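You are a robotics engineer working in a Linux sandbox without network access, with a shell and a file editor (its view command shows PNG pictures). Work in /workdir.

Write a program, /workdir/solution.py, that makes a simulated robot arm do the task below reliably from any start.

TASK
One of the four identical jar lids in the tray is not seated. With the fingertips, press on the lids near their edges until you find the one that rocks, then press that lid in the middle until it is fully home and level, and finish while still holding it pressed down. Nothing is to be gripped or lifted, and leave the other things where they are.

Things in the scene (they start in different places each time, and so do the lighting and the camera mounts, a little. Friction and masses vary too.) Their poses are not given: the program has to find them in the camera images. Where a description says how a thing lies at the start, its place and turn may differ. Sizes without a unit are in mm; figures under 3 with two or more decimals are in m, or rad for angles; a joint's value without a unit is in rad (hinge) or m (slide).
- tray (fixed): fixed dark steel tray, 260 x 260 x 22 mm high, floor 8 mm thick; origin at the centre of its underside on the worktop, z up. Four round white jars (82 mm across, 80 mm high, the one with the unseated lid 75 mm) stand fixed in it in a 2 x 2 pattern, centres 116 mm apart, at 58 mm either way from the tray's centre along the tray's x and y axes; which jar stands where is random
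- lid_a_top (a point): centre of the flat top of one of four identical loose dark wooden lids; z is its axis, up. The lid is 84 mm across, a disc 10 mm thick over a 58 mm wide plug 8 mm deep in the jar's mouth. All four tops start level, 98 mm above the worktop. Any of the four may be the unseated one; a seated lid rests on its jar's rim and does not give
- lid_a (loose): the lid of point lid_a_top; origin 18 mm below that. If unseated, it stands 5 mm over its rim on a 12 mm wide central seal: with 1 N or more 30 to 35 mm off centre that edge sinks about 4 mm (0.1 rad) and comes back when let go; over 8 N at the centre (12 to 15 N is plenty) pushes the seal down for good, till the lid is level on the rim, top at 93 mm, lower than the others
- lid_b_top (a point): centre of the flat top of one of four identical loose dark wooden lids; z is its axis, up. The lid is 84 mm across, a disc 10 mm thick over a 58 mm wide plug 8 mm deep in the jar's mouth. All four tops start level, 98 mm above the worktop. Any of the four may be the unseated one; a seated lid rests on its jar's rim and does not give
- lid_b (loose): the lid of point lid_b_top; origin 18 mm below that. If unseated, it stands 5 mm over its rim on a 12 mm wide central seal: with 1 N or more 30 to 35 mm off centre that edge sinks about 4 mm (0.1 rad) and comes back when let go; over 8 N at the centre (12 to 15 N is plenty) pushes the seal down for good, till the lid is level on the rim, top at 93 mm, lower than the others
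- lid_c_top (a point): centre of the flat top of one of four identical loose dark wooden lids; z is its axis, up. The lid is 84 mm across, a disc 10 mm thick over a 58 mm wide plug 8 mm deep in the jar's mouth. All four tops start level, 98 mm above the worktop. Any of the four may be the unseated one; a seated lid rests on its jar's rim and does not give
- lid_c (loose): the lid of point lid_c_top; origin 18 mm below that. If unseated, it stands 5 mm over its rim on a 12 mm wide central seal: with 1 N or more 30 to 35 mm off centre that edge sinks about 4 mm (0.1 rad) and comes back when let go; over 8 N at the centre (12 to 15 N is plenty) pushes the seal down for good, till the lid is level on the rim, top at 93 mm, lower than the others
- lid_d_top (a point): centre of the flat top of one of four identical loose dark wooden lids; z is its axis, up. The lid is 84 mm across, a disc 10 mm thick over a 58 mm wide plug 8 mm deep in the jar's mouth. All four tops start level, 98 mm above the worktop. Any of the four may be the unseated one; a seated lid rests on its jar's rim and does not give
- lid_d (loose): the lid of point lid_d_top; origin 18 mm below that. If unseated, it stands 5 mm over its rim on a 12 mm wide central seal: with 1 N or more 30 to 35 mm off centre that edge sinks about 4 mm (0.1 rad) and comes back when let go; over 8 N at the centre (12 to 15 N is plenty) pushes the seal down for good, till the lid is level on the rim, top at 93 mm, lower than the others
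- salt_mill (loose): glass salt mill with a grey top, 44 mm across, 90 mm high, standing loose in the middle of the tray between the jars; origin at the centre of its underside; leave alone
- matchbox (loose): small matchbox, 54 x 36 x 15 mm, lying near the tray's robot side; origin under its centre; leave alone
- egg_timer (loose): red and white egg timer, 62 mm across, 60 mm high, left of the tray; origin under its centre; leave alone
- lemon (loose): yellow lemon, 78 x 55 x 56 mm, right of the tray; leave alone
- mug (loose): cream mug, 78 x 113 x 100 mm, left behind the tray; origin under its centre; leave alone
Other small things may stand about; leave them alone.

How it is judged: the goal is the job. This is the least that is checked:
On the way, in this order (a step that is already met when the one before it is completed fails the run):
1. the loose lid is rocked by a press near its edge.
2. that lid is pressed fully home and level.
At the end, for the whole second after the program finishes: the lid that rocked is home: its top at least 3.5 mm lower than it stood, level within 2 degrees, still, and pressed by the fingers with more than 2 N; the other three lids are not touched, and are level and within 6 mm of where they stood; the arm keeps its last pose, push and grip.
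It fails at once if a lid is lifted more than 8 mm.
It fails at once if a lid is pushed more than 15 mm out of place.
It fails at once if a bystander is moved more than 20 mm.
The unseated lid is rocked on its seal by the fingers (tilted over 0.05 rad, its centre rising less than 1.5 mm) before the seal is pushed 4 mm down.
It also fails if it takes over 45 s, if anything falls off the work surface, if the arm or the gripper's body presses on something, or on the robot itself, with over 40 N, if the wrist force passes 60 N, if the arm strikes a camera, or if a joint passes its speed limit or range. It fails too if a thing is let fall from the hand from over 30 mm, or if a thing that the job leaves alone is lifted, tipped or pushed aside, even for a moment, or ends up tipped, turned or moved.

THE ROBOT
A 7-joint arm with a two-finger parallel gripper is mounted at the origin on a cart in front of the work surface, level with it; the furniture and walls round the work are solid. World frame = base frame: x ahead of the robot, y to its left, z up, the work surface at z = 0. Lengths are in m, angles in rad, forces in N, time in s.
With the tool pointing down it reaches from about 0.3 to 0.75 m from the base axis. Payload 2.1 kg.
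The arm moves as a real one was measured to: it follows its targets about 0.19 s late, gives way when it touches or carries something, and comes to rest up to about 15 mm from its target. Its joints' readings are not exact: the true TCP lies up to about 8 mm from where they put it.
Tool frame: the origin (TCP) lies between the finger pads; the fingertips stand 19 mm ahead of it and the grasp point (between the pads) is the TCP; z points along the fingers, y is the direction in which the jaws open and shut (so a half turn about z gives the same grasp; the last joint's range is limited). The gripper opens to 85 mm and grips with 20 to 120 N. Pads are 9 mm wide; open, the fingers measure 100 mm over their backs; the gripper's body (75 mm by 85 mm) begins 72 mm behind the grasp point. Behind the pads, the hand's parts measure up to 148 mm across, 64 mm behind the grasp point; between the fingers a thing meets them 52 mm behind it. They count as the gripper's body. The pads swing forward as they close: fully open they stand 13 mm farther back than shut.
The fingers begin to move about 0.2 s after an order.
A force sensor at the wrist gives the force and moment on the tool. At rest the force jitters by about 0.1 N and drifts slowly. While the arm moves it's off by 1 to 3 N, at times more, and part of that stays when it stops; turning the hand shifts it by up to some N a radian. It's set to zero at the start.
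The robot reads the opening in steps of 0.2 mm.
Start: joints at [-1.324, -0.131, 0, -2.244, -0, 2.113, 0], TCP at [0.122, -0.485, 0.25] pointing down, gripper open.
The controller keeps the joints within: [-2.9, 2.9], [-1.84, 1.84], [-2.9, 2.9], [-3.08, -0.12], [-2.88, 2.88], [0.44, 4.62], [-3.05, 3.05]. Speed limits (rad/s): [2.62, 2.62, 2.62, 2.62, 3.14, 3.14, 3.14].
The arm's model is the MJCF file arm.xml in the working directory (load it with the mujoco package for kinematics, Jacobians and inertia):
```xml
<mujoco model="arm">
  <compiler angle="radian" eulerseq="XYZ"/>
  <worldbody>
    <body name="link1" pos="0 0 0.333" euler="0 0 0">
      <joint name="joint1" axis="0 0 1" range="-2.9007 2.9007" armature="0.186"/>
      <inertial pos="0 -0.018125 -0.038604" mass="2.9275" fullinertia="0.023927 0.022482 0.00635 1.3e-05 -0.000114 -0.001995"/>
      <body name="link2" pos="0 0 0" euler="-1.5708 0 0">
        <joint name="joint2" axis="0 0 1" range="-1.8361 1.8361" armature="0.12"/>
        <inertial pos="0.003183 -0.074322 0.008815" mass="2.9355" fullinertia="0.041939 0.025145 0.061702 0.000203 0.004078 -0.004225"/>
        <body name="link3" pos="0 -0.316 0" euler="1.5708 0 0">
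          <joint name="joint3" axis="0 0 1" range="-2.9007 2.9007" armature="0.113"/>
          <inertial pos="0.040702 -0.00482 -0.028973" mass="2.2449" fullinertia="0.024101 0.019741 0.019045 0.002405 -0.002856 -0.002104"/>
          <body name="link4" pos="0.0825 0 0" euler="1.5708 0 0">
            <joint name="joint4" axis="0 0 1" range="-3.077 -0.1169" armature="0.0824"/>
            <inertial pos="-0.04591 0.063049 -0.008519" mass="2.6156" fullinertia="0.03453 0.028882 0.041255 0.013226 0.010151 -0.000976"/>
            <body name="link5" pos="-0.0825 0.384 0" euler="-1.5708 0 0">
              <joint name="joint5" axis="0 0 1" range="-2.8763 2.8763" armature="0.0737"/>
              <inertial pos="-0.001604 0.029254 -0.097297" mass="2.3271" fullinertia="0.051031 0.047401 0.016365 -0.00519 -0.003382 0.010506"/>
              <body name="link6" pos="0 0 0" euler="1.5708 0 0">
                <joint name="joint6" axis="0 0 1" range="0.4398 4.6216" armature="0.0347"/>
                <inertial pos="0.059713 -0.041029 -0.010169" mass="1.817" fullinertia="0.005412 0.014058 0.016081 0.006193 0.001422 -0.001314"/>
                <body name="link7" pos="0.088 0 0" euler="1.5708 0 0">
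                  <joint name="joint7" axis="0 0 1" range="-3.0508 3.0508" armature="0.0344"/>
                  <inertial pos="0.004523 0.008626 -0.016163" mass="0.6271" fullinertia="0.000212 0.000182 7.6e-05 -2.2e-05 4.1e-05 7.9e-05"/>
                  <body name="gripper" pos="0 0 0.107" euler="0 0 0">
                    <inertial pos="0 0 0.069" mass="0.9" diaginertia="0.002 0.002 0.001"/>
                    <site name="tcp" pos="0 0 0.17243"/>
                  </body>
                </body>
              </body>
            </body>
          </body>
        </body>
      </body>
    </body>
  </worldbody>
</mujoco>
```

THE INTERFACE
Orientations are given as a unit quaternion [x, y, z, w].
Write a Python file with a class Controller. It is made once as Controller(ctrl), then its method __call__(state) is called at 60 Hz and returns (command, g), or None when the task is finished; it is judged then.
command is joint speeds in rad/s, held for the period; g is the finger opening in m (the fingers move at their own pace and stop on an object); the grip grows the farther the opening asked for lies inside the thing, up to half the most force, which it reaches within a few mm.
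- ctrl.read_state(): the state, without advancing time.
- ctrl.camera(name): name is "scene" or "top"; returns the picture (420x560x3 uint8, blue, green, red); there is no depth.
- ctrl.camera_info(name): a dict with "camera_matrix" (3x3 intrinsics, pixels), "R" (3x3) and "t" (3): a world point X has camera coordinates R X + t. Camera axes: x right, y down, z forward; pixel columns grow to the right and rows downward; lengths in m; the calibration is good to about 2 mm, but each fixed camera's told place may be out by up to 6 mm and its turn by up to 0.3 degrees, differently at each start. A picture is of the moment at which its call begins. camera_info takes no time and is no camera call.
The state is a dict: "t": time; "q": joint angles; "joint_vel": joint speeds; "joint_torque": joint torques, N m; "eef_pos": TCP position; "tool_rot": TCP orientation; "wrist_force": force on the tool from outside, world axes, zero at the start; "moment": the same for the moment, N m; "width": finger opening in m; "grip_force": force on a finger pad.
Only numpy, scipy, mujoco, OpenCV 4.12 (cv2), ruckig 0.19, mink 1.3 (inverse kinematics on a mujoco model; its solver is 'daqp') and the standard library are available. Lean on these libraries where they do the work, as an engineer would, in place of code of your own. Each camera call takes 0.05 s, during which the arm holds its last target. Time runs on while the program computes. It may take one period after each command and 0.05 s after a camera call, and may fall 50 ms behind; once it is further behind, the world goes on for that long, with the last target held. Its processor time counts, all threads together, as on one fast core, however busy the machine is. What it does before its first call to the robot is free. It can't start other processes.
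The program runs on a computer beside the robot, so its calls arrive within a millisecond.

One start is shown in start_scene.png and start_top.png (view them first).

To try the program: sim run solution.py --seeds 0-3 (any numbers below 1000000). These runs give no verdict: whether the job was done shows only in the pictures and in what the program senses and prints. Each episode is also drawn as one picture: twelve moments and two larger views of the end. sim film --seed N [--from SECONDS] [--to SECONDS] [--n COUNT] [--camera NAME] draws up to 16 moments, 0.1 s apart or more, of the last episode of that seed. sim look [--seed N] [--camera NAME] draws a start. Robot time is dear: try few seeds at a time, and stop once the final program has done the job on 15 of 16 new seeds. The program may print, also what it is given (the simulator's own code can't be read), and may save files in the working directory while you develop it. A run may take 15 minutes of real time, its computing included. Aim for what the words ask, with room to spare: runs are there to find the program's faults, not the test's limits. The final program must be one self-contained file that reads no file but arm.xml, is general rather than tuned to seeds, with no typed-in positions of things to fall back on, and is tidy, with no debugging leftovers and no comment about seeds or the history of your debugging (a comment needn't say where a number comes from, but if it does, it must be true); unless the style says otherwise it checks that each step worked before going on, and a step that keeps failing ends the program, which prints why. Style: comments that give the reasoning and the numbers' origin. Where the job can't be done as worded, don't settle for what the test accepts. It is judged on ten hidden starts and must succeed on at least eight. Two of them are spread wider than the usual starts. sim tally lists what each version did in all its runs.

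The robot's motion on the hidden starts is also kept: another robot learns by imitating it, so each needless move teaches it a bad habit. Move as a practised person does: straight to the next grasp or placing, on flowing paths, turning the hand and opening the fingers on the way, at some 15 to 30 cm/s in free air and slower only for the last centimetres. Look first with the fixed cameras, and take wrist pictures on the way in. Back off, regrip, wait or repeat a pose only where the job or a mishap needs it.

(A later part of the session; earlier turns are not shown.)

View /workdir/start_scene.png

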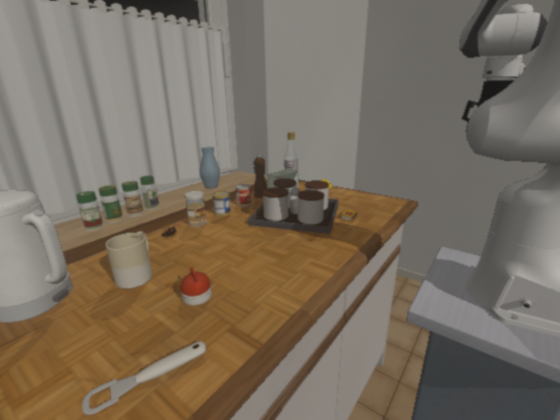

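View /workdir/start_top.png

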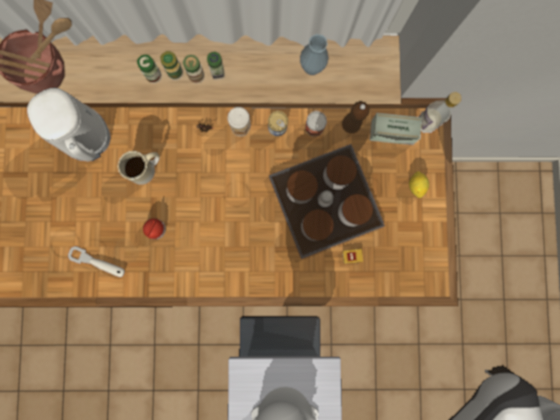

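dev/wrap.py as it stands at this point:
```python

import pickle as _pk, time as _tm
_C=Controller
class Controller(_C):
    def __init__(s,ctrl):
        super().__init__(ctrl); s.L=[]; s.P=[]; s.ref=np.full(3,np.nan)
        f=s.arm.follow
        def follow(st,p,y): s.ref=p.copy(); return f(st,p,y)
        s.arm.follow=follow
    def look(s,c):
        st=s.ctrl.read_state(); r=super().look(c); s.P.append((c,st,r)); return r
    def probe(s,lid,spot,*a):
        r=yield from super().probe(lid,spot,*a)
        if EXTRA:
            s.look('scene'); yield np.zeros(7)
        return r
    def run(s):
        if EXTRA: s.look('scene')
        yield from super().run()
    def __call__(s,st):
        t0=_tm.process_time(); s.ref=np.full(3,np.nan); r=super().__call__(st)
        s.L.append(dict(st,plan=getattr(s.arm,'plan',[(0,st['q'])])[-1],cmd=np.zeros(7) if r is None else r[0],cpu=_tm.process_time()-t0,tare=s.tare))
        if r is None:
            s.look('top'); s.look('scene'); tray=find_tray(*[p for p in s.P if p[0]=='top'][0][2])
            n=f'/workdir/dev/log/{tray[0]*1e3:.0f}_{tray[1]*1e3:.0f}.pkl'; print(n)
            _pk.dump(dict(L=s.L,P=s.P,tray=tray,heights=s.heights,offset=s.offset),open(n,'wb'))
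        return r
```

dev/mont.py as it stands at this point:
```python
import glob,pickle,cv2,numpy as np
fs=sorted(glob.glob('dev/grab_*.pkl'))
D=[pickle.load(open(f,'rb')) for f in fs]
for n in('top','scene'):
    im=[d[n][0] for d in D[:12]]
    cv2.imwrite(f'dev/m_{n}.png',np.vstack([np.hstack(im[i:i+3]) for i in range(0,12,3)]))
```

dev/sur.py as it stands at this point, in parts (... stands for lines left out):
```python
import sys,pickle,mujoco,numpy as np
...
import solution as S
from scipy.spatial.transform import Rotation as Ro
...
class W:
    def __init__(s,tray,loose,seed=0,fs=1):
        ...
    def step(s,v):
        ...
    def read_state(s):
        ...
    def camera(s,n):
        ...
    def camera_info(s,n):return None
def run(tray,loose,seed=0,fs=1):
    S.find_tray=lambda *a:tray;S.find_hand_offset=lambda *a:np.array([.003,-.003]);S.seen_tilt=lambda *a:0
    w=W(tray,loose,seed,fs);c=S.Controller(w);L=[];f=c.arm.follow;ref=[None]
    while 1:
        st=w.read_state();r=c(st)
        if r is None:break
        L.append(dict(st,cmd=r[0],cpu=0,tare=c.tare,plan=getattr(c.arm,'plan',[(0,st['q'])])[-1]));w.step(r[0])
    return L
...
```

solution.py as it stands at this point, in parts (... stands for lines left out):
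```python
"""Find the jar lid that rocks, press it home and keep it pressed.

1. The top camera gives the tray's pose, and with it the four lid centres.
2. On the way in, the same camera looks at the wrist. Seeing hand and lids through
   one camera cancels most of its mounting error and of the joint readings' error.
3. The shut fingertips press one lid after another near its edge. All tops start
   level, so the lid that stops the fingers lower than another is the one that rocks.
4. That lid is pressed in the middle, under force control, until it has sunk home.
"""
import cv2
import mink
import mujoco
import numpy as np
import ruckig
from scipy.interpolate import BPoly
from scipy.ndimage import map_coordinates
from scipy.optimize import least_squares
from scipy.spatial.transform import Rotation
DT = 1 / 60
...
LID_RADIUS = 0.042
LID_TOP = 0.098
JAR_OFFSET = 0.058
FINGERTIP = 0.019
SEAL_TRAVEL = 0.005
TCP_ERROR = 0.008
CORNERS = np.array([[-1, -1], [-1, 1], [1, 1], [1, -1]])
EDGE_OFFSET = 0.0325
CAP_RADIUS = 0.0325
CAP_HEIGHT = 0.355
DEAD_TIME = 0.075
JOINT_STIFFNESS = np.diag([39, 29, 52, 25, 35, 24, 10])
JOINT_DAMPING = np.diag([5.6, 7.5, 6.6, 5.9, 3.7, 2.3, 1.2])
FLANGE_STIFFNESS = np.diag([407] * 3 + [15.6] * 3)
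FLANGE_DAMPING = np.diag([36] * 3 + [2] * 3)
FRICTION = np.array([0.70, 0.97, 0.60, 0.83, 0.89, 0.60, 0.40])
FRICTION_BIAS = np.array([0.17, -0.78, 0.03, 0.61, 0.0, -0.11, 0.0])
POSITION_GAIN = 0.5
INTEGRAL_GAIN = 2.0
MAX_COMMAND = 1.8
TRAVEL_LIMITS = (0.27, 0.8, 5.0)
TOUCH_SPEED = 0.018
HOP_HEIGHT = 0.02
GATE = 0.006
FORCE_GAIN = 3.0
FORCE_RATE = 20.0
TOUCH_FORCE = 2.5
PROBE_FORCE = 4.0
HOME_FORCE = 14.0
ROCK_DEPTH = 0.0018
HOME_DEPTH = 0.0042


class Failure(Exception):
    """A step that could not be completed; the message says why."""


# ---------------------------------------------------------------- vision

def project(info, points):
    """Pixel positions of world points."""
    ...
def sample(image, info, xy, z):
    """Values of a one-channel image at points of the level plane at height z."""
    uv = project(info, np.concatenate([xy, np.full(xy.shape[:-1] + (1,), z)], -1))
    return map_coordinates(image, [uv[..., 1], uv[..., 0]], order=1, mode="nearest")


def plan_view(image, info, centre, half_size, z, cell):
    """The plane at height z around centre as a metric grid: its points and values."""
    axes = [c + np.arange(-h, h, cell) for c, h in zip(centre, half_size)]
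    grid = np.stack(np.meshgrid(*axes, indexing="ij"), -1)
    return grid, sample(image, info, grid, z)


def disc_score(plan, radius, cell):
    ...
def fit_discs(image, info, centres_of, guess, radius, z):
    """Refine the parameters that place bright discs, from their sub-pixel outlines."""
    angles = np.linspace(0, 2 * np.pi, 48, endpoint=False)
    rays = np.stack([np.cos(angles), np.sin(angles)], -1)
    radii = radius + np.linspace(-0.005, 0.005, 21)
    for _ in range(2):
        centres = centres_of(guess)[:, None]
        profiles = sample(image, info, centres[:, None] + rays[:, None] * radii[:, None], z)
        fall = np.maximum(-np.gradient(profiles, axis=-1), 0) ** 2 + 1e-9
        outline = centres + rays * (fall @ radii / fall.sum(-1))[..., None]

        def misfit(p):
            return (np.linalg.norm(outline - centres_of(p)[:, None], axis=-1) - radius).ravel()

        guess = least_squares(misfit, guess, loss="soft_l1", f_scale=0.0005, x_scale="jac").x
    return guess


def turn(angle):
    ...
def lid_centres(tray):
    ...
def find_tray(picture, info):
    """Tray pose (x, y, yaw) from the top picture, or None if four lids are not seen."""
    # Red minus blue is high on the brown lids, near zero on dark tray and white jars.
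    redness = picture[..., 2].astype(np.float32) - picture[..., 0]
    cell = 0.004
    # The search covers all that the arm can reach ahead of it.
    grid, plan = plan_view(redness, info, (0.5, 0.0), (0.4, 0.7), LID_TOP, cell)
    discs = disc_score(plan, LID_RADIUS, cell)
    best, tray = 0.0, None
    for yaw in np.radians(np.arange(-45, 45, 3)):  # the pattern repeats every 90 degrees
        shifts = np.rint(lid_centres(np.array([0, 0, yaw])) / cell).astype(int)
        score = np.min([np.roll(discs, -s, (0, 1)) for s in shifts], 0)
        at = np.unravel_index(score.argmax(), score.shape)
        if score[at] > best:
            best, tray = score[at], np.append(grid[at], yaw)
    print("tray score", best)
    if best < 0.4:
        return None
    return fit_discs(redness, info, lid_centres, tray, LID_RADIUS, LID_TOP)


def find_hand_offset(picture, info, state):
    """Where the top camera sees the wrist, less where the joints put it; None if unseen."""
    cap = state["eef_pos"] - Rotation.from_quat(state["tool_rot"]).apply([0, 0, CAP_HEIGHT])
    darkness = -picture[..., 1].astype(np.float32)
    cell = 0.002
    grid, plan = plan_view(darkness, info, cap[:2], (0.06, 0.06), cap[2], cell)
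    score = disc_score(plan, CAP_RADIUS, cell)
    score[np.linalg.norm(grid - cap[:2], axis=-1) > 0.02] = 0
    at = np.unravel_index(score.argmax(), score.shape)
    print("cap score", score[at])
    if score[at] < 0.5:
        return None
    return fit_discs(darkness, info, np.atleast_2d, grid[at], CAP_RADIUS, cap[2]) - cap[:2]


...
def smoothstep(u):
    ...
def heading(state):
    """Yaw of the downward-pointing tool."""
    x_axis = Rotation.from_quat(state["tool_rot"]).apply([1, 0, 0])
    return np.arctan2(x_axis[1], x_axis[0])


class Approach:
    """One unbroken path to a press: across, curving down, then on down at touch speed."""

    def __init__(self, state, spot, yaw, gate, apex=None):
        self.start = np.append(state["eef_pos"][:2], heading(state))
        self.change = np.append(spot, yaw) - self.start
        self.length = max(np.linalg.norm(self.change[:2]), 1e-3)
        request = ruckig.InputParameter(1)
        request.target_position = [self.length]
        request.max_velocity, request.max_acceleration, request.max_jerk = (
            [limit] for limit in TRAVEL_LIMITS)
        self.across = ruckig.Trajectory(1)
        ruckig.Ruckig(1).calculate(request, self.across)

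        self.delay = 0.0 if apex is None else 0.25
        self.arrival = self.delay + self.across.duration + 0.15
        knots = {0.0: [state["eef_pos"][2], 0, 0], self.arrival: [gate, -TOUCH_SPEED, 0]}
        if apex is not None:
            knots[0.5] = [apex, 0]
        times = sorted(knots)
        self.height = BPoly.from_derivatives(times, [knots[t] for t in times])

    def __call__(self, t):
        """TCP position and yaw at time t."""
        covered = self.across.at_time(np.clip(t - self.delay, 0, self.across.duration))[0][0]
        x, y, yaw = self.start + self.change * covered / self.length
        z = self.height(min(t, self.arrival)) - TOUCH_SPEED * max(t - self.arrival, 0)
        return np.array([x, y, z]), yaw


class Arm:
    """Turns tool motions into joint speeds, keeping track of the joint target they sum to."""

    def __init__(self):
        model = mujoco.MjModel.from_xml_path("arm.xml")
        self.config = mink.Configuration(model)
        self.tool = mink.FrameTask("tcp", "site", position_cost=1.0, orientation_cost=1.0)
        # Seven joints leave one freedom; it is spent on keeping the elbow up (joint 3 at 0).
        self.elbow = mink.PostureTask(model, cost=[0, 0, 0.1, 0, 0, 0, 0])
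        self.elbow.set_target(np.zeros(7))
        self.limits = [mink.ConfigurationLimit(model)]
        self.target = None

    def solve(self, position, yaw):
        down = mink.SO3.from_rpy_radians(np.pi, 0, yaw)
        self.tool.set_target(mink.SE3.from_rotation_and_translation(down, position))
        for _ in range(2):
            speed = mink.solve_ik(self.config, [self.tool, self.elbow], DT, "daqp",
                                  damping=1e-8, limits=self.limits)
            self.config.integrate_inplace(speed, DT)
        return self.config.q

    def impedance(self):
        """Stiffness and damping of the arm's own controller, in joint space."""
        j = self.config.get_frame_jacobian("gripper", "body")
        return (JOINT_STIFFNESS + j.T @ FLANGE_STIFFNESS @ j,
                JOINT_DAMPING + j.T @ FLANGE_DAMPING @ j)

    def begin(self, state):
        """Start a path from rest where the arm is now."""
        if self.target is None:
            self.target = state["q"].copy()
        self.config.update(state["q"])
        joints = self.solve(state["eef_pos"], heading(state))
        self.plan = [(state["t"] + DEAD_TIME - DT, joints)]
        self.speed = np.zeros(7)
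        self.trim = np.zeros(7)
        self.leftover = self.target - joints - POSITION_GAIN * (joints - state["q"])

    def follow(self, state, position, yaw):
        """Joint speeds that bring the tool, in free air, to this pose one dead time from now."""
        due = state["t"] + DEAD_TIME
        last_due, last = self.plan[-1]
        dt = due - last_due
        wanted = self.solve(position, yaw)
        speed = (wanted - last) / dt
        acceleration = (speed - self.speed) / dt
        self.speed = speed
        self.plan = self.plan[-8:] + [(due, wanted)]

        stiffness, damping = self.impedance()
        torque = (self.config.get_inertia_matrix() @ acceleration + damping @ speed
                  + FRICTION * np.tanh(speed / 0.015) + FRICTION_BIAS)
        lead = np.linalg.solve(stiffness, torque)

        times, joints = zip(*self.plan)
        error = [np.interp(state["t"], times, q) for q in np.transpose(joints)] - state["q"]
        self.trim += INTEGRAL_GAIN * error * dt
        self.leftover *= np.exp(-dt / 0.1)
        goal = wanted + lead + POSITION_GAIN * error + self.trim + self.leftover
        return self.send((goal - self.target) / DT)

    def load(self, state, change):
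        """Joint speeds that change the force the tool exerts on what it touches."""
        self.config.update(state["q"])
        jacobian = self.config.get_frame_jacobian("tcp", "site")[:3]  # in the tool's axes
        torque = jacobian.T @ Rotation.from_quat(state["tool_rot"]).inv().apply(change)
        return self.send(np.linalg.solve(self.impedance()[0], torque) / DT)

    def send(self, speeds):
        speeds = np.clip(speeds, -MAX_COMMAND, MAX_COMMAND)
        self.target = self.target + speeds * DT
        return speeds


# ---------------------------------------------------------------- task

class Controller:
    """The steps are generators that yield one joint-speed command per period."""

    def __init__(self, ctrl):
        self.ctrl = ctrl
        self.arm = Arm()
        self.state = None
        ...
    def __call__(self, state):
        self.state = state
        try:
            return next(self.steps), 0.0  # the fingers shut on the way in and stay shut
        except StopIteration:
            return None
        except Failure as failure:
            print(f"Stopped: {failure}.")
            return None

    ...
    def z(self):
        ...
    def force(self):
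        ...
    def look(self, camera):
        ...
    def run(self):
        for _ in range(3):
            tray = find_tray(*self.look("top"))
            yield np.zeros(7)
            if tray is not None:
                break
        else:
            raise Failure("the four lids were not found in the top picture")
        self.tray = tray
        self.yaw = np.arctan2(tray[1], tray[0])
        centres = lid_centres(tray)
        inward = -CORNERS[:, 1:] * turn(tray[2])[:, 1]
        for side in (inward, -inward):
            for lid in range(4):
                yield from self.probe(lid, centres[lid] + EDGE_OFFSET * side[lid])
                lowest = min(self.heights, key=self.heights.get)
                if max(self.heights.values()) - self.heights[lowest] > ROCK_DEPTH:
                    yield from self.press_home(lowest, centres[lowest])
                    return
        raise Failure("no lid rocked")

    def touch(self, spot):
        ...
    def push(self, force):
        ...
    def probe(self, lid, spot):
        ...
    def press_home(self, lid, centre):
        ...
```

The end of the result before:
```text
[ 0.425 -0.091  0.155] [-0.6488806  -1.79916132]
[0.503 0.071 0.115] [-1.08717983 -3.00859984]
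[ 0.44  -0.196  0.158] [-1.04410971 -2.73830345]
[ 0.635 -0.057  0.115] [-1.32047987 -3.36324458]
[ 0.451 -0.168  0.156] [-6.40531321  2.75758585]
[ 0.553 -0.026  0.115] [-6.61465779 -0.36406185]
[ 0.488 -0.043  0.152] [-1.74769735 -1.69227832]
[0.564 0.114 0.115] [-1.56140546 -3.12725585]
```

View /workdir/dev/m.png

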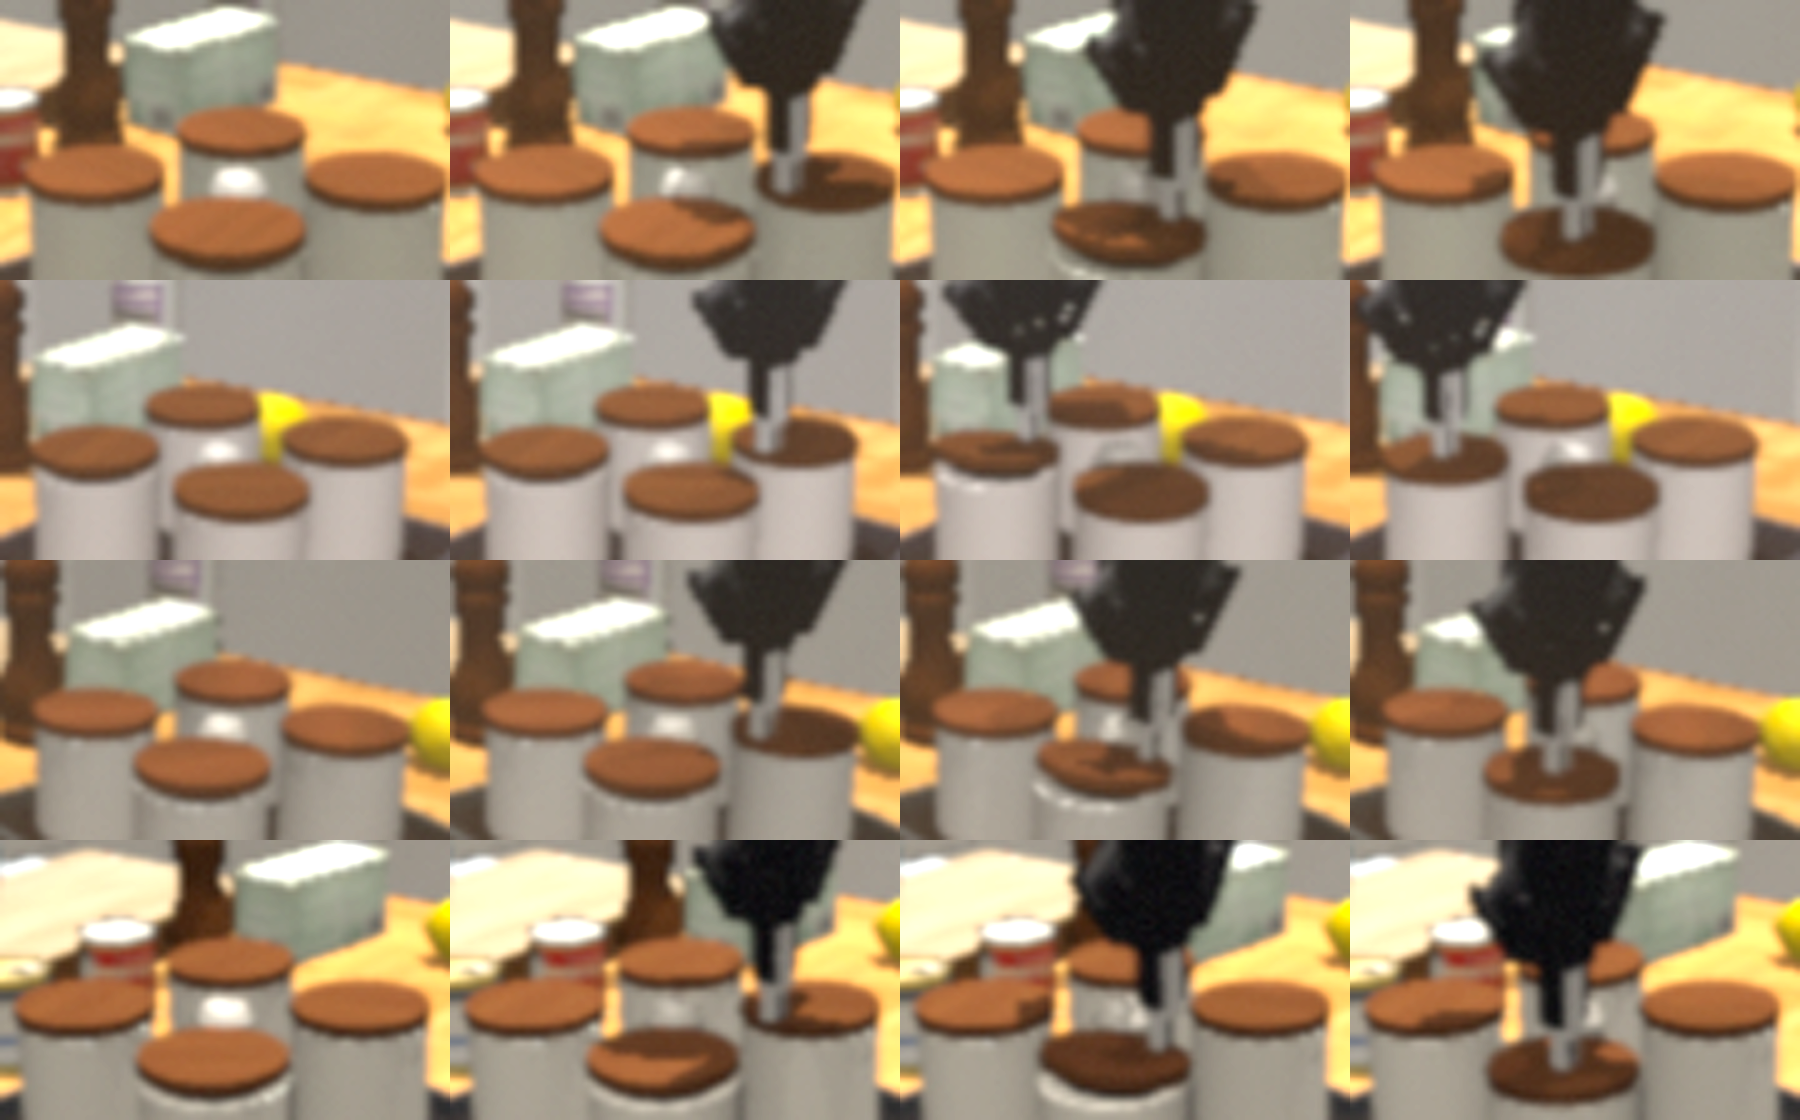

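```bash
cd /workdir; cat > dev/p5.py <<'E'
import pickle,sys,glob
sys.path.insert(0,'.')
from solution import *
out=[]
for f in sys.argv[1:]:
    D=pickle.load(open(f,'rb'))
    for n,st,(im,info) in [p for p in D['P'] if p[0]=='top'][1:]:
        o=find_hand_offset(im,info,st);cap=st["eef_pos"] - Rotation.from_quat(st["tool_rot"]).apply([0, 0, CAP_HEIGHT])
        k=project(info,cap).astype(int)
        b=cv2.resize(im[k[1]-28:k[1]+28,k[0]-28:k[0]+28],None,fx=8,fy=8,interpolation=cv2.INTER_CUBIC)
        for a in np.linspace(0,6.28,30):
            u=project(info,cap+np.r_[o+CAP_RADIUS*np.array([np.cos(a),np.sin(a)]),0])
            cv2.circle(b,tuple(((u-k+28.5)*8).astype(int).tolist()),1,(0,0,255),-1)
        out.append(b);print(st['t'],cap.round(3),(o*1e3).round(2))
cv2.imwrite('dev/m.png',np.vstack([np.hstack(out[i:i+4]) for i in range(0,len(out)//4*4,4)]))
E
python dev/p5.py dev/log/*.pkl dev/old/*.pkl| grep -v score
```

View /workdir/dev/m.png

```text
2.2833 [ 0.425 -0.091  0.51 ] [-0.65 -1.8 ]
8.3667 [0.503 0.071 0.47 ] [-1.09 -3.01]
2.0333 [ 0.44  -0.196  0.513] [-1.04 -2.74]
10.1167 [ 0.634 -0.057  0.47 ] [-1.32 -3.36]
2.1333 [ 0.451 -0.168  0.511] [-6.41  2.76]
8.2333 [ 0.552 -0.026  0.47 ] [-6.61 -0.36]
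2.5667 [ 0.488 -0.043  0.507] [-1.75 -1.69]
8.65 [0.564 0.114 0.47 ] [-1.56 -3.13]
2.4167 [ 0.458 -0.045  0.506] [-0.48 -5.39]
10.8667 [ 0.621 -0.003  0.47 ] [-0.2  -5.94]
2.25 [ 0.465 -0.109  0.508] [ 2.06 -1.51]
9.65 [ 0.649 -0.009  0.47 ] [ 3.17 -1.8 ]
```

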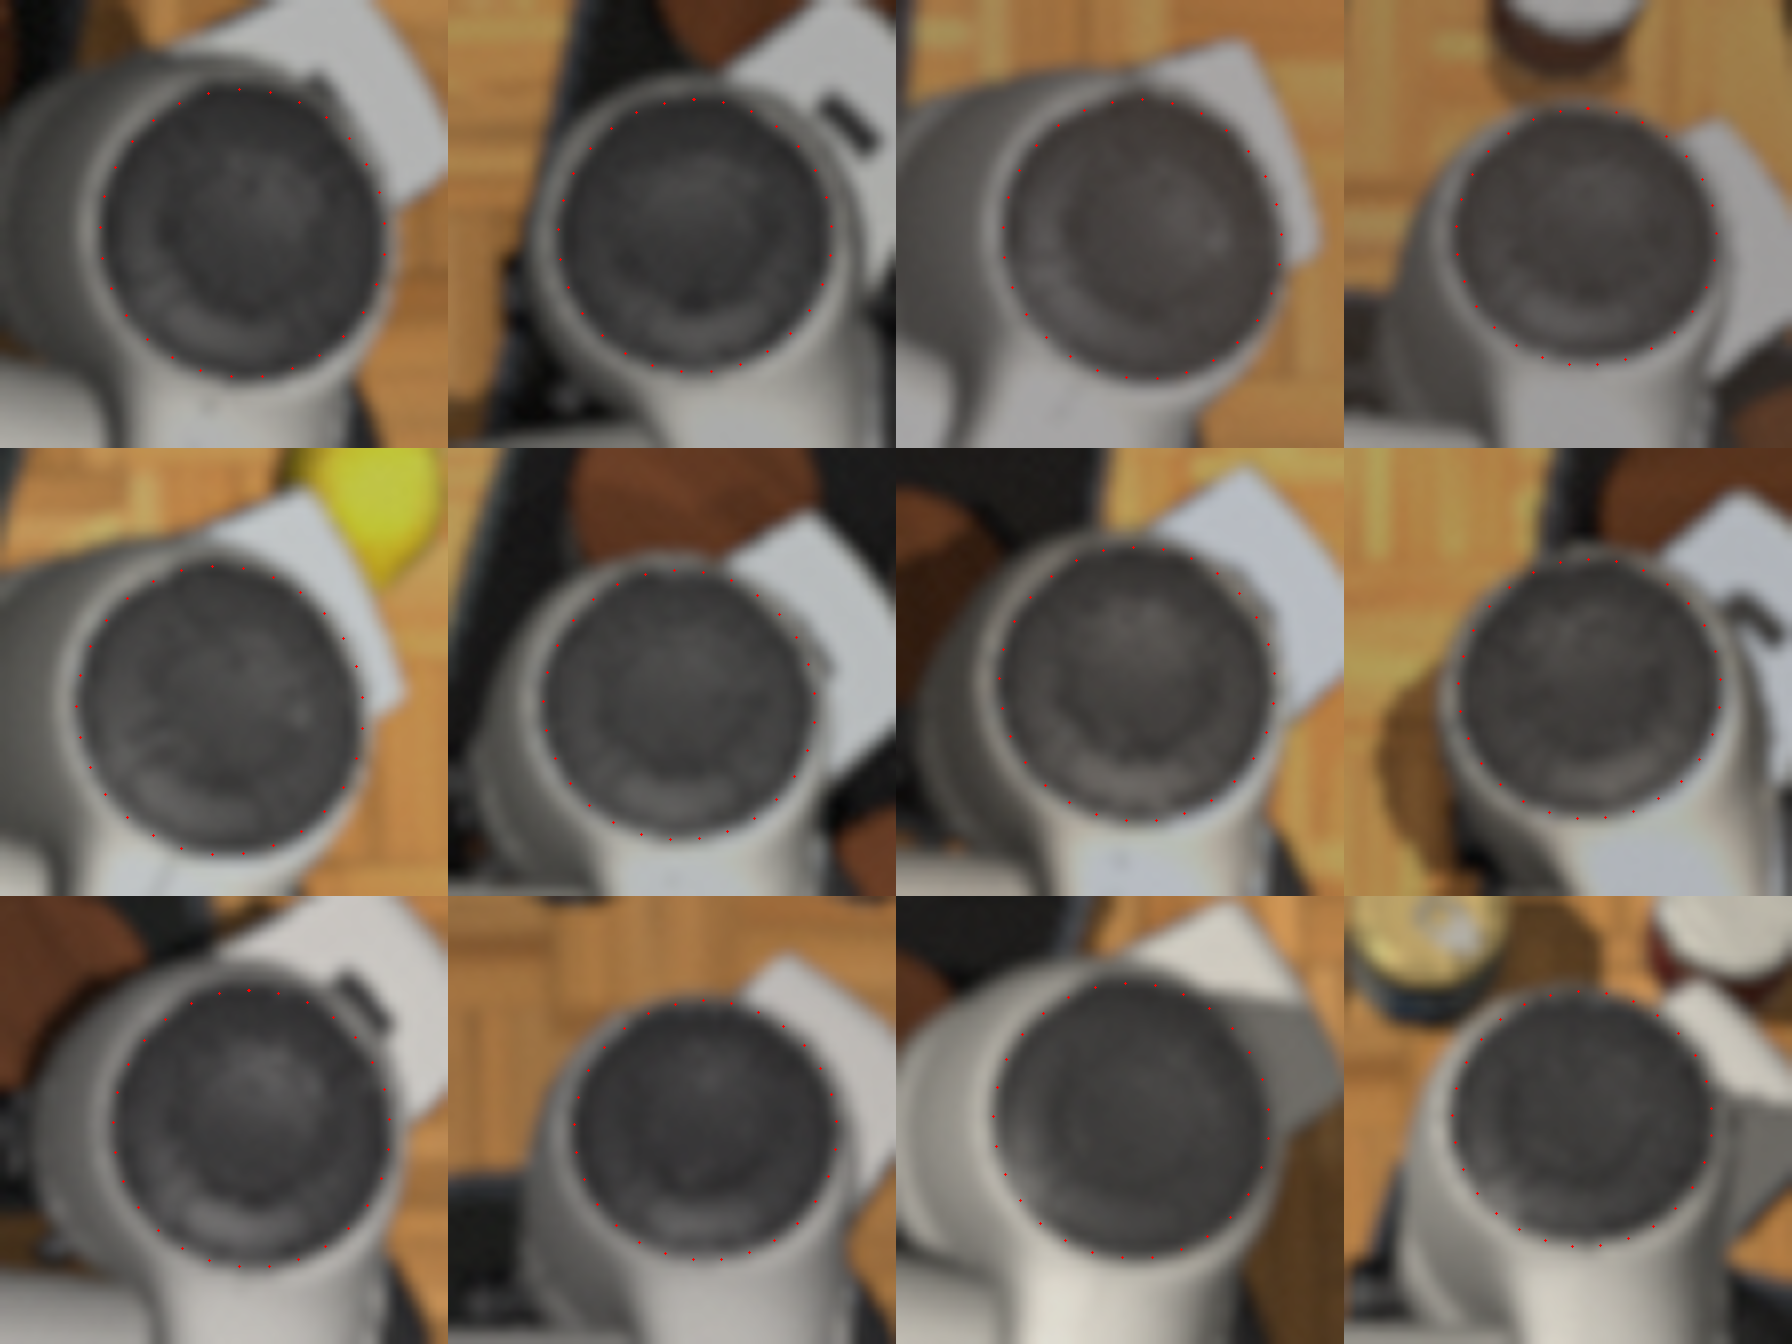

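```bash
cd /workdir; python - <<'E'
import pickle,glob,numpy as np
for f in glob.glob('dev/log/*.pkl'):
    L=pickle.load(open(f,'rb'))['L'];print([(round(l['t'],1),round(l['width'],4),round(l['grip_force'],1)) for l in L[40::70]+L[-1:]])
E
cat > solution.py <<'E'
"""Find the jar lid that rocks, press it home and keep it pressed.

1. The top camera gives the tray's pose, and with it the four lid centres.
2. On the way in, the same camera looks at the wrist. Seeing hand and lids through
   one camera cancels most of its mounting error and of the joint readings' error.
3. The shut fingertips press one lid after another near its edge. All tops start
   level, so a lid that stops the fingers lower than another one has rocked. The first
   lid has none to be compared with; it is judged by whether it gives before it stops.
4. The lid that rocked is pressed in the middle, under force control, until it is home.

Units are m, rad, N and s.
"""
import cv2
import mink
import mujoco
import numpy as np
import ruckig
from scipy.interpolate import BPoly
from scipy.ndimage import map_coordinates
from scipy.optimize import least_squares
from scipy.spatial.transform import Rotation

DT = 1 / 60

# From the task description.
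LID_RADIUS = 0.042
LID_TOP = 0.098
JAR_OFFSET = 0.058
SEAL_TRAVEL = 0.005
EDGE_OFFSET = 0.0325  # middle of the 30 to 35 mm band in which a press rocks the lid
FINGERTIP = 0.019  # ahead of the TCP
TCP_ERROR = 0.008

# The jars in the tray's axes, in the order they are tried: once round, starting at the
# near right one, which the hand reaches first.
CORNERS = np.array([[-1, -1], [-1, 1], [1, 1], [1, -1]])

# The dark round cap on top of the wrist, on the tool's axis; measured in top pictures.
CAP_RADIUS = 0.0325
CAP_HEIGHT = 0.352  # behind the TCP

# The arm acts as a delayed spring and damper, in the joints and at the flange, against
# dry friction. All values are fitted to the joint torques logged in trial moves.
DEAD_TIME = 0.075
JOINT_STIFFNESS = np.diag([39, 29, 52, 25, 35, 24, 10])
JOINT_DAMPING = np.diag([5.6, 7.5, 6.6, 5.9, 3.7, 2.3, 1.2])
FLANGE_STIFFNESS = np.diag([407] * 3 + [15.6] * 3)
FLANGE_DAMPING = np.diag([36] * 3 + [2] * 3)
FRICTION = np.array([0.70, 0.97, 0.60, 0.83, 0.89, 0.60, 0.40])
FRICTION_BIAS = np.array([0.17, -0.78, 0.03, 0.61, 0.0, -0.11, 0.0])

# That model does most of the work, so feedback can be mild enough for the dead time.
POSITION_GAIN = 0.5
INTEGRAL_GAIN = 2.0
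FORCE_GAIN = 3.0
FORCE_RATE = 20.0
MAX_COMMAND = 1.8  # about 70 % of the lowest joint speed limit

TRAVEL_LIMITS = (0.27, 0.8, 5.0)  # speed, acceleration and jerk across the table
TOUCH_SPEED = 0.018  # meeting a seated lid at this speed peaks at about 10 N
HOP_HEIGHT = 0.02  # over the lids and the salt mill, whose top is level with them
SLOW_HEIGHT = 0.006  # touch speed starts here; three times the usual tracking error

TOUCH_FORCE = 2.5  # well over the sensor's noise at touch speed, about 0.3 N
BUMP_FORCE = 15.0  # far over the 1 to 3 N that the sensor is off in fast moves
PROBE_FORCE = 5.0  # rocks the lid fully, yet is under the 8 N that moves the seal
HOME_FORCES = (14.0, 20.0)  # 12 to 15 N is plenty; the second is for a seal that sticks

# In trials, seated lids stopped the fingers within 0.7 mm of one another and the loose
# one 3 mm or more lower. Just before the stop, the wrist moment changed by up to
# 0.02 N m over a seated lid and by 0.07 N m or more over the loose one.
ROCK_DEPTH = 0.0018
GIVE_MOMENT = 0.05
HOME_DEPTH = SEAL_TRAVEL - 0.0008  # less the scatter of the measured heights


class Failure(Exception):
    """A step that could not be completed; the message says why."""


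# ---------------------------------------------------------------- vision

def sample(image, info, xy, z):
    """Values of a one-channel image at points of the level plane at height z."""
    points = np.concatenate([xy, np.full(xy.shape[:-1] + (1,), z)], -1)
    u, v, w = np.moveaxis((points @ info["R"].T + info["t"]) @ info["camera_matrix"].T, -1, 0)
    return map_coordinates(image, [v / w, u / w], order=1, mode="nearest")


def plan_view(image, info, centre, half_size, z, cell):
    """The plane at height z around centre as a metric grid: its points and values."""
    axes = [c + np.arange(-h, h, cell) for c, h in zip(centre, half_size)]
    grid = np.stack(np.meshgrid(*axes, indexing="ij"), -1)
    return grid, sample(image, info, grid, z)


def disc_score(plan, radius, cell):
    """How well each cell is the centre of a bright disc; lids and cap score 0.7 to 0.8.

    Only the gradient's direction counts, so the score hardly depends on the lighting.
    """
    gradient = np.array(np.gradient(cv2.GaussianBlur(plan, (0, 0), 0.8)))
    gradient /= np.hypot(*gradient) + 3.0  # a few grey levels, so that noise gets no vote
    n = int(radius / cell) + 3
    offsets = np.mgrid[-n:n + 1, -n:n + 1] * cell
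    r = np.hypot(*offsets) + 1e-9
    ring = np.exp(-0.5 * ((r - radius) / cell) ** 2)
    inward = (-ring / ring.sum() * offsets / r).astype(np.float32)
    return sum(cv2.filter2D(g, -1, k) for g, k in zip(gradient, inward))


def fit_discs(image, info, centres_of, guess, radius, z):
    """Refine the parameters that place bright discs, from their sub-pixel outlines."""
    angles = np.linspace(0, 2 * np.pi, 48, endpoint=False)
    rays = np.stack([np.cos(angles), np.sin(angles)], -1)
    radii = radius + np.linspace(-0.005, 0.005, 21)

    def misfit(parameters, outline):
        distances = np.linalg.norm(outline - centres_of(parameters)[:, None], axis=-1)
        return distances.ravel() - radius

    for _ in range(2):  # the second pass has its rays centred
        centres = centres_of(guess)[:, None]
        profiles = sample(image, info, centres[:, None] + rays[:, None] * radii[:, None], z)
        fall = np.maximum(-np.gradient(profiles, axis=-1), 0) ** 2 + 1e-9
        outline = centres + rays * (fall @ radii / fall.sum(-1))[..., None]
        guess = least_squares(misfit, guess, args=(outline,), loss="soft_l1",
                              f_scale=0.0005, x_scale="jac").x
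    return guess


def on_tray(tray, points):
    """World x, y of points given in the axes of a tray at (x, y, yaw)."""
    c, s = np.cos(tray[2]), np.sin(tray[2])
    return tray[:2] + points @ np.array([[c, s], [-s, c]])


def lid_centres(tray):
    return on_tray(tray, JAR_OFFSET * CORNERS)


def find_tray(picture, info):
    """Tray pose (x, y, yaw) from the top picture, or None if four lids are not seen."""
    # Red minus blue is high on the brown lids, low on the dark tray and the white jars.
    redness = picture[..., 2].astype(np.float32) - picture[..., 0]
    cell = 0.004
    # The search covers the worktop as far as the arm can reach.
    grid, plan = plan_view(redness, info, (0.5, 0.0), (0.4, 0.7), LID_TOP, cell)
    discs = disc_score(plan, LID_RADIUS, cell)
    best, tray = 0.0, None
    for yaw in np.radians(np.arange(-45, 45, 3)):  # the pattern repeats every 90 degrees
        shifts = np.rint(lid_centres(np.array([0, 0, yaw])) / cell).astype(int)
        # The worst of the four counts, so that no single round thing passes for the tray.
        score = np.min([np.roll(discs, -shift, (0, 1)) for shift in shifts], 0)
        at = np.unravel_index(score.argmax(), score.shape)
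        if score[at] > best:
            best, tray = score[at], np.append(grid[at], yaw)
    if best < 0.4:
        return None
    return fit_discs(redness, info, lid_centres, tray, LID_RADIUS, LID_TOP)


def find_hand_offset(picture, info, state):
    """Where the top camera sees the wrist, less where the joints put it; None if unseen."""
    cap = state["eef_pos"] - Rotation.from_quat(state["tool_rot"]).apply([0, 0, CAP_HEIGHT])
    darkness = -picture[..., 1].astype(np.float32)
    cell = 0.002
    grid, plan = plan_view(darkness, info, cap[:2], (0.06, 0.06), cap[2], cell)
    score = disc_score(plan, CAP_RADIUS, cell)
    # The stated errors of camera and joints add up to about 20 mm at most.
    score[np.linalg.norm(grid - cap[:2], axis=-1) > 0.02] = 0
    at = np.unravel_index(score.argmax(), score.shape)
    if score[at] < 0.5:
        return None
    return fit_discs(darkness, info, np.atleast_2d, grid[at], CAP_RADIUS, cap[2]) - cap[:2]


# ---------------------------------------------------------------- motion

def smoothstep(u):
    """From 0 to 1 as u goes from 0 to 1, without a jump in speed or acceleration."""
    u = np.clip(u, 0, 1)
    return u ** 3 * (10 - 15 * u + 6 * u ** 2)


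def heading(state):
    """Yaw of the downward-pointing tool."""
    x_axis = Rotation.from_quat(state["tool_rot"]).apply([1, 0, 0])
    return np.arctan2(x_axis[1], x_axis[0])


class Approach:
    """One unbroken path to a press: over to the spot, curving down, on at touch speed.

    `top` is the highest that the TCP may be when the fingertips meet the lid.
    """

    def __init__(self, state, spot, yaw, top):
        self.start = np.append(state["eef_pos"][:2], heading(state))
        self.change = np.append(spot, yaw) - self.start
        self.length = np.linalg.norm(self.change[:2])
        request = ruckig.InputParameter(1)
        request.target_position = [self.length]
        request.max_velocity, request.max_acceleration, request.max_jerk = (
            [limit] for limit in TRAVEL_LIMITS)
        self.across = ruckig.Trajectory(1)
        ruckig.Ruckig(1).calculate(request, self.across)

        # From a lid the hand hops: it is half way up before it sets off, so as not to drag
        # the lid along. The extra 0.15 s at the end make the last of the way vertical.
        z = state["eef_pos"][2]
        hop = z < top + HOP_HEIGHT
        self.delay = 0.25 if hop else 0.0
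        self.arrival = self.delay + self.across.duration + 0.15
        knots = [(0.0, [z, 0, 0]), (self.arrival, [top + SLOW_HEIGHT, -TOUCH_SPEED, 0])]
        if hop:
            knots.insert(1, (2 * self.delay, [top + HOP_HEIGHT, 0]))
        self.height = BPoly.from_derivatives(*zip(*knots))

    def __call__(self, t):
        """TCP position and yaw at time t."""
        covered = self.across.at_time(np.clip(t - self.delay, 0, self.across.duration))[0][0]
        x, y, yaw = self.start + self.change * covered / self.length
        z = self.height(min(t, self.arrival)) - TOUCH_SPEED * max(t - self.arrival, 0)
        return np.array([x, y, z]), yaw


class Arm:
    """Turns tool paths and forces into joint speeds, and tracks the target they sum to."""

    def __init__(self):
        model = mujoco.MjModel.from_xml_path("arm.xml")
        self.config = mink.Configuration(model)
        self.tool = mink.FrameTask("tcp", "site", position_cost=1.0, orientation_cost=1.0)
        # Seven joints leave one freedom; it is spent on keeping the elbow up (joint 3 at 0).
        self.elbow = mink.PostureTask(model, cost=[0, 0, 0.1, 0, 0, 0, 0])
        self.elbow.set_target(np.zeros(7))
        self.limits = [mink.ConfigurationLimit(model)]
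        self.target = self.plan = self.speed = self.trim = self.leftover = None

    def solve(self, position, yaw):
        """Joint angles, near the last ones, for the tool pointing down at this pose."""
        down = mink.SO3.from_rpy_radians(np.pi, 0, yaw)
        self.tool.set_target(mink.SE3.from_rotation_and_translation(down, position))
        for _ in range(2):
            speed = mink.solve_ik(self.config, [self.tool, self.elbow], DT, "daqp",
                                  damping=1e-8, limits=self.limits)
            self.config.integrate_inplace(speed, DT)
        return self.config.q

    def impedance(self):
        """Stiffness and damping of the arm's own controller, in joint space."""
        j = self.config.get_frame_jacobian("gripper", "body")
        return (JOINT_STIFFNESS + j.T @ FLANGE_STIFFNESS @ j,
                JOINT_DAMPING + j.T @ FLANGE_DAMPING @ j)

    def begin(self, state):
        """Start a path from rest, where the arm is now."""
        if self.target is None:
            self.target = state["q"].copy()
        self.config.update(state["q"])
        self.plan = [(state["t"] + DEAD_TIME - DT, self.solve(state["eef_pos"], heading(state)))]
        self.speed, self.trim, self.leftover = np.zeros(7), np.zeros(7), None

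    def follow(self, state, position, yaw):
        """Joint speeds that bring the free tool to this pose one dead time from now."""
        due = state["t"] + DEAD_TIME
        last_due, last = self.plan[-1]
        dt = due - last_due
        wanted = self.solve(position, yaw)
        speed = (wanted - last) / dt
        acceleration = (speed - self.speed) / dt
        self.speed = speed
        self.plan = self.plan[-8:] + [(due, wanted)]  # enough to span the dead time

        # The target leads by as much as the spring must stretch to drive the motion.
        stiffness, damping = self.impedance()
        torque = (self.config.get_inertia_matrix() @ acceleration + damping @ speed
                  + FRICTION * np.tanh(speed / 0.015) + FRICTION_BIAS)
        times, joints = zip(*self.plan)
        error = [np.interp(state["t"], times, q) for q in np.transpose(joints)] - state["q"]
        self.trim += INTEGRAL_GAIN * error * dt
        goal = wanted + np.linalg.solve(stiffness, torque) + POSITION_GAIN * error + self.trim

        # What stretch is left from the last press fades out instead of ending in a jump.
        if self.leftover is None:
            self.leftover = self.target - goal
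        self.leftover *= np.exp(-dt / 0.1)
        return self.send(goal + self.leftover - self.target)

    def load(self, state, change):
        """Joint speeds that change the force the tool exerts on what it touches."""
        self.config.update(state["q"])
        jacobian = self.config.get_frame_jacobian("tcp", "site")[:3]  # in the tool's axes
        torque = jacobian.T @ Rotation.from_quat(state["tool_rot"]).inv().apply(change)
        return self.send(np.linalg.solve(self.impedance()[0], torque))

    def send(self, step):
        speeds = np.clip(step / DT, -MAX_COMMAND, MAX_COMMAND)
        self.target = self.target + speeds * DT
        return speeds


# ---------------------------------------------------------------- task

def gave_way(descent, stop):
    """Whether the fingers were already pushing something before they stopped at `stop`.

    A rocking lid resists with only about 1 N, but as it tilts it also drags the
    fingertips sideways, and that long lever shows clearly in the wrist moment.
    """
    height = np.array([state["eef_pos"][2] for state in descent]) - stop
    moment = np.array([state["moment"] for state in descent])
    # The edge sinks about 4 mm: the first stretch lies within that, the second above it.
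    near = moment[(height > 0.0005) & (height < 0.0025)]
    clear = moment[(height > 0.0045) & (height < 0.010)]
    if min(len(near), len(clear)) < 3:
        return False
    return np.linalg.norm(np.median(near, 0) - np.median(clear, 0)) > GIVE_MOMENT


class Controller:
    """The steps are generators that yield one joint-speed command per period."""

    def __init__(self, ctrl):
        self.ctrl = ctrl
        self.arm = Arm()
        self.state = None
        self.yaw = None
        self.offset = np.zeros(2)  # hand as the top camera sees it, less the joints' reading
        self.tare = np.zeros(3)
        self.heights = {}  # TCP height at which each lid tried so far stopped the fingers
        self.steps = self.run()

    def __call__(self, state):
        self.state = state
        try:
            return next(self.steps), 0.0  # the fingers shut on the way in and stay shut
        except StopIteration:
            return None
        except Failure as failure:
            print(f"Stopped: {failure}.")
            return None

    @property
    def z(self):
        return self.state["eef_pos"][2]

    @property
    def force(self):
        return self.state["wrist_force"] - self.tare

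    def look(self):
        return self.ctrl.camera("top"), self.ctrl.camera_info("top")

    def run(self):
        tray = yield from self.locate_tray()
        # Facing away from the base, the hand needs no turn of the last joint. It keeps
        # this yaw for all presses, since turning would shift the force reading.
        self.yaw = np.arctan2(tray[1], tray[0])
        centres = lid_centres(tray)
        # Each lid is pressed on the edge that faces its neighbour along the tray's y: the
        # hops are short and the spots 40 mm clear of the salt mill. Should none rock, the
        # aim may have been too near their middles, so the opposite edges are tried.
        for side in (-1, 1):
            spots = on_tray(tray, CORNERS * [JAR_OFFSET, JAR_OFFSET + side * EDGE_OFFSET])
            for lid, spot in enumerate(spots):
                soft = yield from self.probe(lid, spot)
                lowest = min(self.heights, key=self.heights.get)
                lower = max(self.heights.values()) - self.heights[lowest] > ROCK_DEPTH
                if lower or (soft and len(self.heights) == 1):
                    if (yield from self.press_home(centres[lowest])):
                        return
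                    if lower:
                        raise Failure("the lid that rocked does not go home")
                    # The first lid felt soft but is seated after all: search on.
        raise Failure("no lid rocked, on either edge")

    def locate_tray(self):
        for _ in range(3):
            tray = find_tray(*self.look())
            yield np.zeros(7)  # brings the state up to date after the picture
            if tray is not None:
                return tray
        raise Failure("the four lids were not found in the top picture")

    def touch(self, spot):
        """Move to spot and down until a lid resists; returns the states of the descent."""
        if not self.heights:
            level, doubt = LID_TOP + FINGERTIP, TCP_ERROR
        else:
            # A single height may be that of the loose lid's sunken edge.
            level = max(self.heights.values())
            doubt = SEAL_TRAVEL if len(self.heights) == 1 else 0.0
        path = Approach(self.state, spot - self.offset, self.yaw, level + doubt)
        # On the way in the wrist is looked at late, near where the offset is to hold, but
        # in time to correct the aim above the lid; once more if it is not found.
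        looks = [] if self.heights else [path.arrival - 0.45, path.arrival - 0.25]
        seen_at, descent = np.inf, []
        self.arm.begin(self.state)
        start = self.state["t"]
        while True:
            t = self.state["t"] - start
            position, yaw = path(t)
            position[:2] -= self.offset * smoothstep((t - seen_at) / 0.6)
            if t > path.arrival - 0.25:
                descent.append(self.state)
            if len(descent) >= 12:
                # Moving leaves the sensor a new offset: zero it on the slow, free stretch.
                self.tare = np.median([state["wrist_force"] for state in descent[:24]], 0)
                if self.force[2] > TOUCH_FORCE:
                    return descent
            elif np.linalg.norm(self.force) > BUMP_FORCE:
                raise Failure("the hand met something on its way to a lid")
            if position[2] < level - doubt - 3 * SEAL_TRAVEL:
                raise Failure("the fingertips found no lid where the camera saw one")
            yield self.arm.follow(self.state, position, yaw)

            if looks and t > looks[0]:
                looks.pop(0)
                offset = find_hand_offset(*self.look(), self.state)
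                self.state = self.ctrl.read_state()
                if offset is not None:
                    self.offset, seen_at, looks = offset, self.state["t"] - start, []
                elif not looks:
                    print("The wrist was not seen; aiming by the joint readings alone.")

    def press(self, force, settle, below=np.inf):
        """Push straight down until the tool has stood still under `force` for `settle` s.

        Returns the TCP's height, or None if within 3 s it comes to no rest lower than
        `below`. The sideways force is steered to zero, so that the lid is not shoved.
        """
        window, recent = round(settle / DT), []
        for _ in range(round(3.0 / DT)):
            recent.append((self.z, self.force[2]))
            z, felt = np.transpose(recent[-window:])
            still = len(recent) >= window and np.ptp(z) < 0.00015
            if still and felt.mean() > force - 1.0 and z.mean() < below:
                return z.mean()
            rate = np.clip(FORCE_GAIN * (self.force - [0, 0, force]), -FORCE_RATE, FORCE_RATE)
            yield self.arm.load(self.state, rate * DT)
        return None

    def probe(self, lid, spot):
        """Press a lid's edge and note where it stops; returns whether it gave way first."""
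        descent = yield from self.touch(spot)
        if self.state["width"] > 0.003:
            raise Failure("the fingers have not shut")
        stop = yield from self.press(PROBE_FORCE, settle=0.13)
        if stop is None:
            raise Failure("the press on a lid's edge came to no rest")
        self.heights[lid] = stop
        return gave_way(descent, stop)

    def press_home(self, centre):
        """Press a lid's middle; returns whether it has sunk home, and is held there.

        The middle can only sink by the seal's whole travel when the lid lies on the rim
        all round, so reaching that depth also shows that the lid is level.
        """
        yield from self.touch(centre)
        level = max(self.z, *self.heights.values())
        for force in HOME_FORCES:
            stop = yield from self.press(force, settle=0.25, below=level - HOME_DEPTH)
            if stop is not None:
                print(f"The lid is home, {1000 * (level - stop):.1f} mm down, "
                      f"and held with {self.force[2]:.0f} N.")
                return True
        return False
E
cat > dev/wrap.py <<'E'

import pickle as _pk, time as _tm
_C=Controller
class Controller(_C):
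    def __init__(s,ctrl):
        super().__init__(ctrl); s.L=[]; s.P=[('scene',ctrl.read_state(),(ctrl.camera('scene'),ctrl.camera_info('scene')))]
    def look(s):
        st=s.ctrl.read_state(); r=super().look(); s.P.append(('top',st,r)); return r
    def probe(s,lid,spot):
        r=yield from super().probe(lid,spot)
        print(lid,'soft' if r else 'hard',round(s.heights[lid]*1e3,2),s.force.round(1),'aim',((s.state['eef_pos'][:2]+s.offset-spot)*1e3).round(1))
        return r
    def __call__(s,st):
        t0=_tm.process_time(); r=super().__call__(st)
        s.L.append(dict(st,plan=(s.arm.plan or [(0,st['q'])])[-1],cmd=np.zeros(7) if r is None else r[0],cpu=_tm.process_time()-t0,tare=s.tare))
        if r is None:
            s.look(); s.P.append(('scene',st,(s.ctrl.camera('scene'),s.ctrl.camera_info('scene')))); tray=find_tray(*s.P[1][2])
            n=f'/workdir/dev/log/{tray[0]*1e3:.0f}_{tray[1]*1e3:.0f}.pkl'; print(n,tray.round(3),'offset',(s.offset*1e3).round(1),'end offset',(find_hand_offset(*s.P[-2][2],st)*1e3).round(1))
            _pk.dump(dict(L=s.L,P=s.P,tray=tray,heights=s.heights,offset=s.offset),open(n,'wb'))
        return r
E
sed -i "s/width=0.)/width=0.,moment=np.zeros(3))/; s/getattr(c.arm,'plan',\[(0,st\['q'\])\])/(c.arm.plan or [(0,st['q'])])/" dev/sur.py
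cat > dev/wide.py <<'E'
from sur import *
for tr,lo,fs in [([.46,.33,.6],0,1),([.45,.3,-.7],3,1.3),([.66,-.25,.7],2,.7),([.68,.2,.75],2,1.3),([.45,-.35,-.5],1,.7)]:
    L=run(np.array(tr),lo,1,fs);A=lambda k:np.array([l[k] for l in L]);q=A('q')
    print(tr,lo,'t',round(L[-1]['t'],1),'q4',q[:,3].min().round(2),q[:,3].max().round(2),'vmax',np.abs(A('joint_vel')).max().round(2),'F',A('wrist_force')[:,2].max().round(1),'end err',(A('eef_pos')[-1,:2]+[.003,-.003]-S.lid_centres(np.array(tr))[lo])*1e3,'rmin',np.hypot(*A('eef_pos')[:,:2].T).min().round(3))
E
python dev/wide.py
python - <<'E'
import solution as S,pickle,glob,cv2,numpy as np
d=pickle.load(open(sorted(glob.glob('dev/grab_*.pkl'))[1],'rb'));im,info=d['top']
print('start_top',S.find_tray(cv2.imread('start_top.png'),info))
for g in (.4,.6,1,1.6): print(g,S.find_tray(np.clip(im*g+np.random.randn(*im.shape)*2,0,255).astype(np.uint8),info))
e=im.copy();e[145:280,210:345]=e[145:280,330:465][:,::-1].mean((0,1));print('no tray',S.find_tray(e,info))
E
```

```text
[(0.8, 0.017, 0.0), (1.9, 0.0, 0.0), (3.1, 0.0, 0.0), (4.4, 0.0, 0.0), (5.5, 0.0, 0.0), (6.8, 0.0, 0.0), (7.9, -0.0, 3.6), (8.4, -0.0, 7.4)]
[(0.8, 0.017, 0.0), (1.9, 0.0, 0.0), (3.1, 0.0, 0.0), (4.4, 0.0, 0.0), (5.6, -0.0, 2.7), (6.8, 0.0, 0.0), (8.0, -0.0, 1.9), (9.1, 0.0, 0.0), (10.1, -0.0, 7.1)]
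[(0.8, 0.017, 0.0), (1.9, 0.0, 0.0), (3.1, 0.0, 0.0), (4.4, 0.0, 0.0), (5.5, -0.0, 0.4), (6.8, 0.0, 0.0), (7.9, -0.0, 4.3), (8.2, -0.0, 7.3)]
[(0.8, 0.017, 0.0), (1.9, 0.0, 0.0), (3.1, 0.0, 0.0), (4.4, 0.0, 0.0), (5.5, 0.0, 0.0), (6.8, 0.0, 0.0), (7.9, -0.0, 2.7), (8.7, -0.0, 7.2)]
The lid is home, 5.0 mm down, and held with 16 N.
[0.46, 0.33, 0.6] 0 t 9.2 q4 -2.91 -2.24 vmax 0.92 F 89.2 end err [0.34 0.73] rmin 0.293
The lid is home, 5.0 mm down, and held with 17 N.
[0.45, 0.3, -0.7] 3 t 12.9 q4 -2.97 -2.08 vmax 1.0 F 66.0 end err [0.12 0.04] rmin 0.268
The lid is home, 5.0 mm down, and held with 14 N.
[0.66, -0.25, 0.7] 2 t 10.0 q4 -2.26 -1.49 vmax 0.8 F 38.2 end err [-0.06  0.05] rmin 0.498
The lid is home, 5.0 mm down, and held with 15 N.
[0.68, 0.2, 0.75] 2 t 11.1 q4 -2.57 -1.25 vmax 1.25 F 77.9 end err [-0.39  0.44] rmin 0.407
The lid is home, 5.0 mm down, and held with 16 N.
[0.45, -0.35, -0.5] 1 t 7.2 q4 -2.38 -2.24 vmax 0.56 F 16.7 end err [ 0.91 -0.42] rmin 0.486
start_top [ 0.59925366 -0.08738931  0.37553037]
0.4 [ 0.55775939  0.05426487 -0.38982841]
0.6 [ 0.5578359   0.05411355 -0.38983718]
1 [ 0.55793849  0.0541587  -0.39217541]
1.6 [ 0.55786952  0.05409389 -0.39089588]
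no tray None
```

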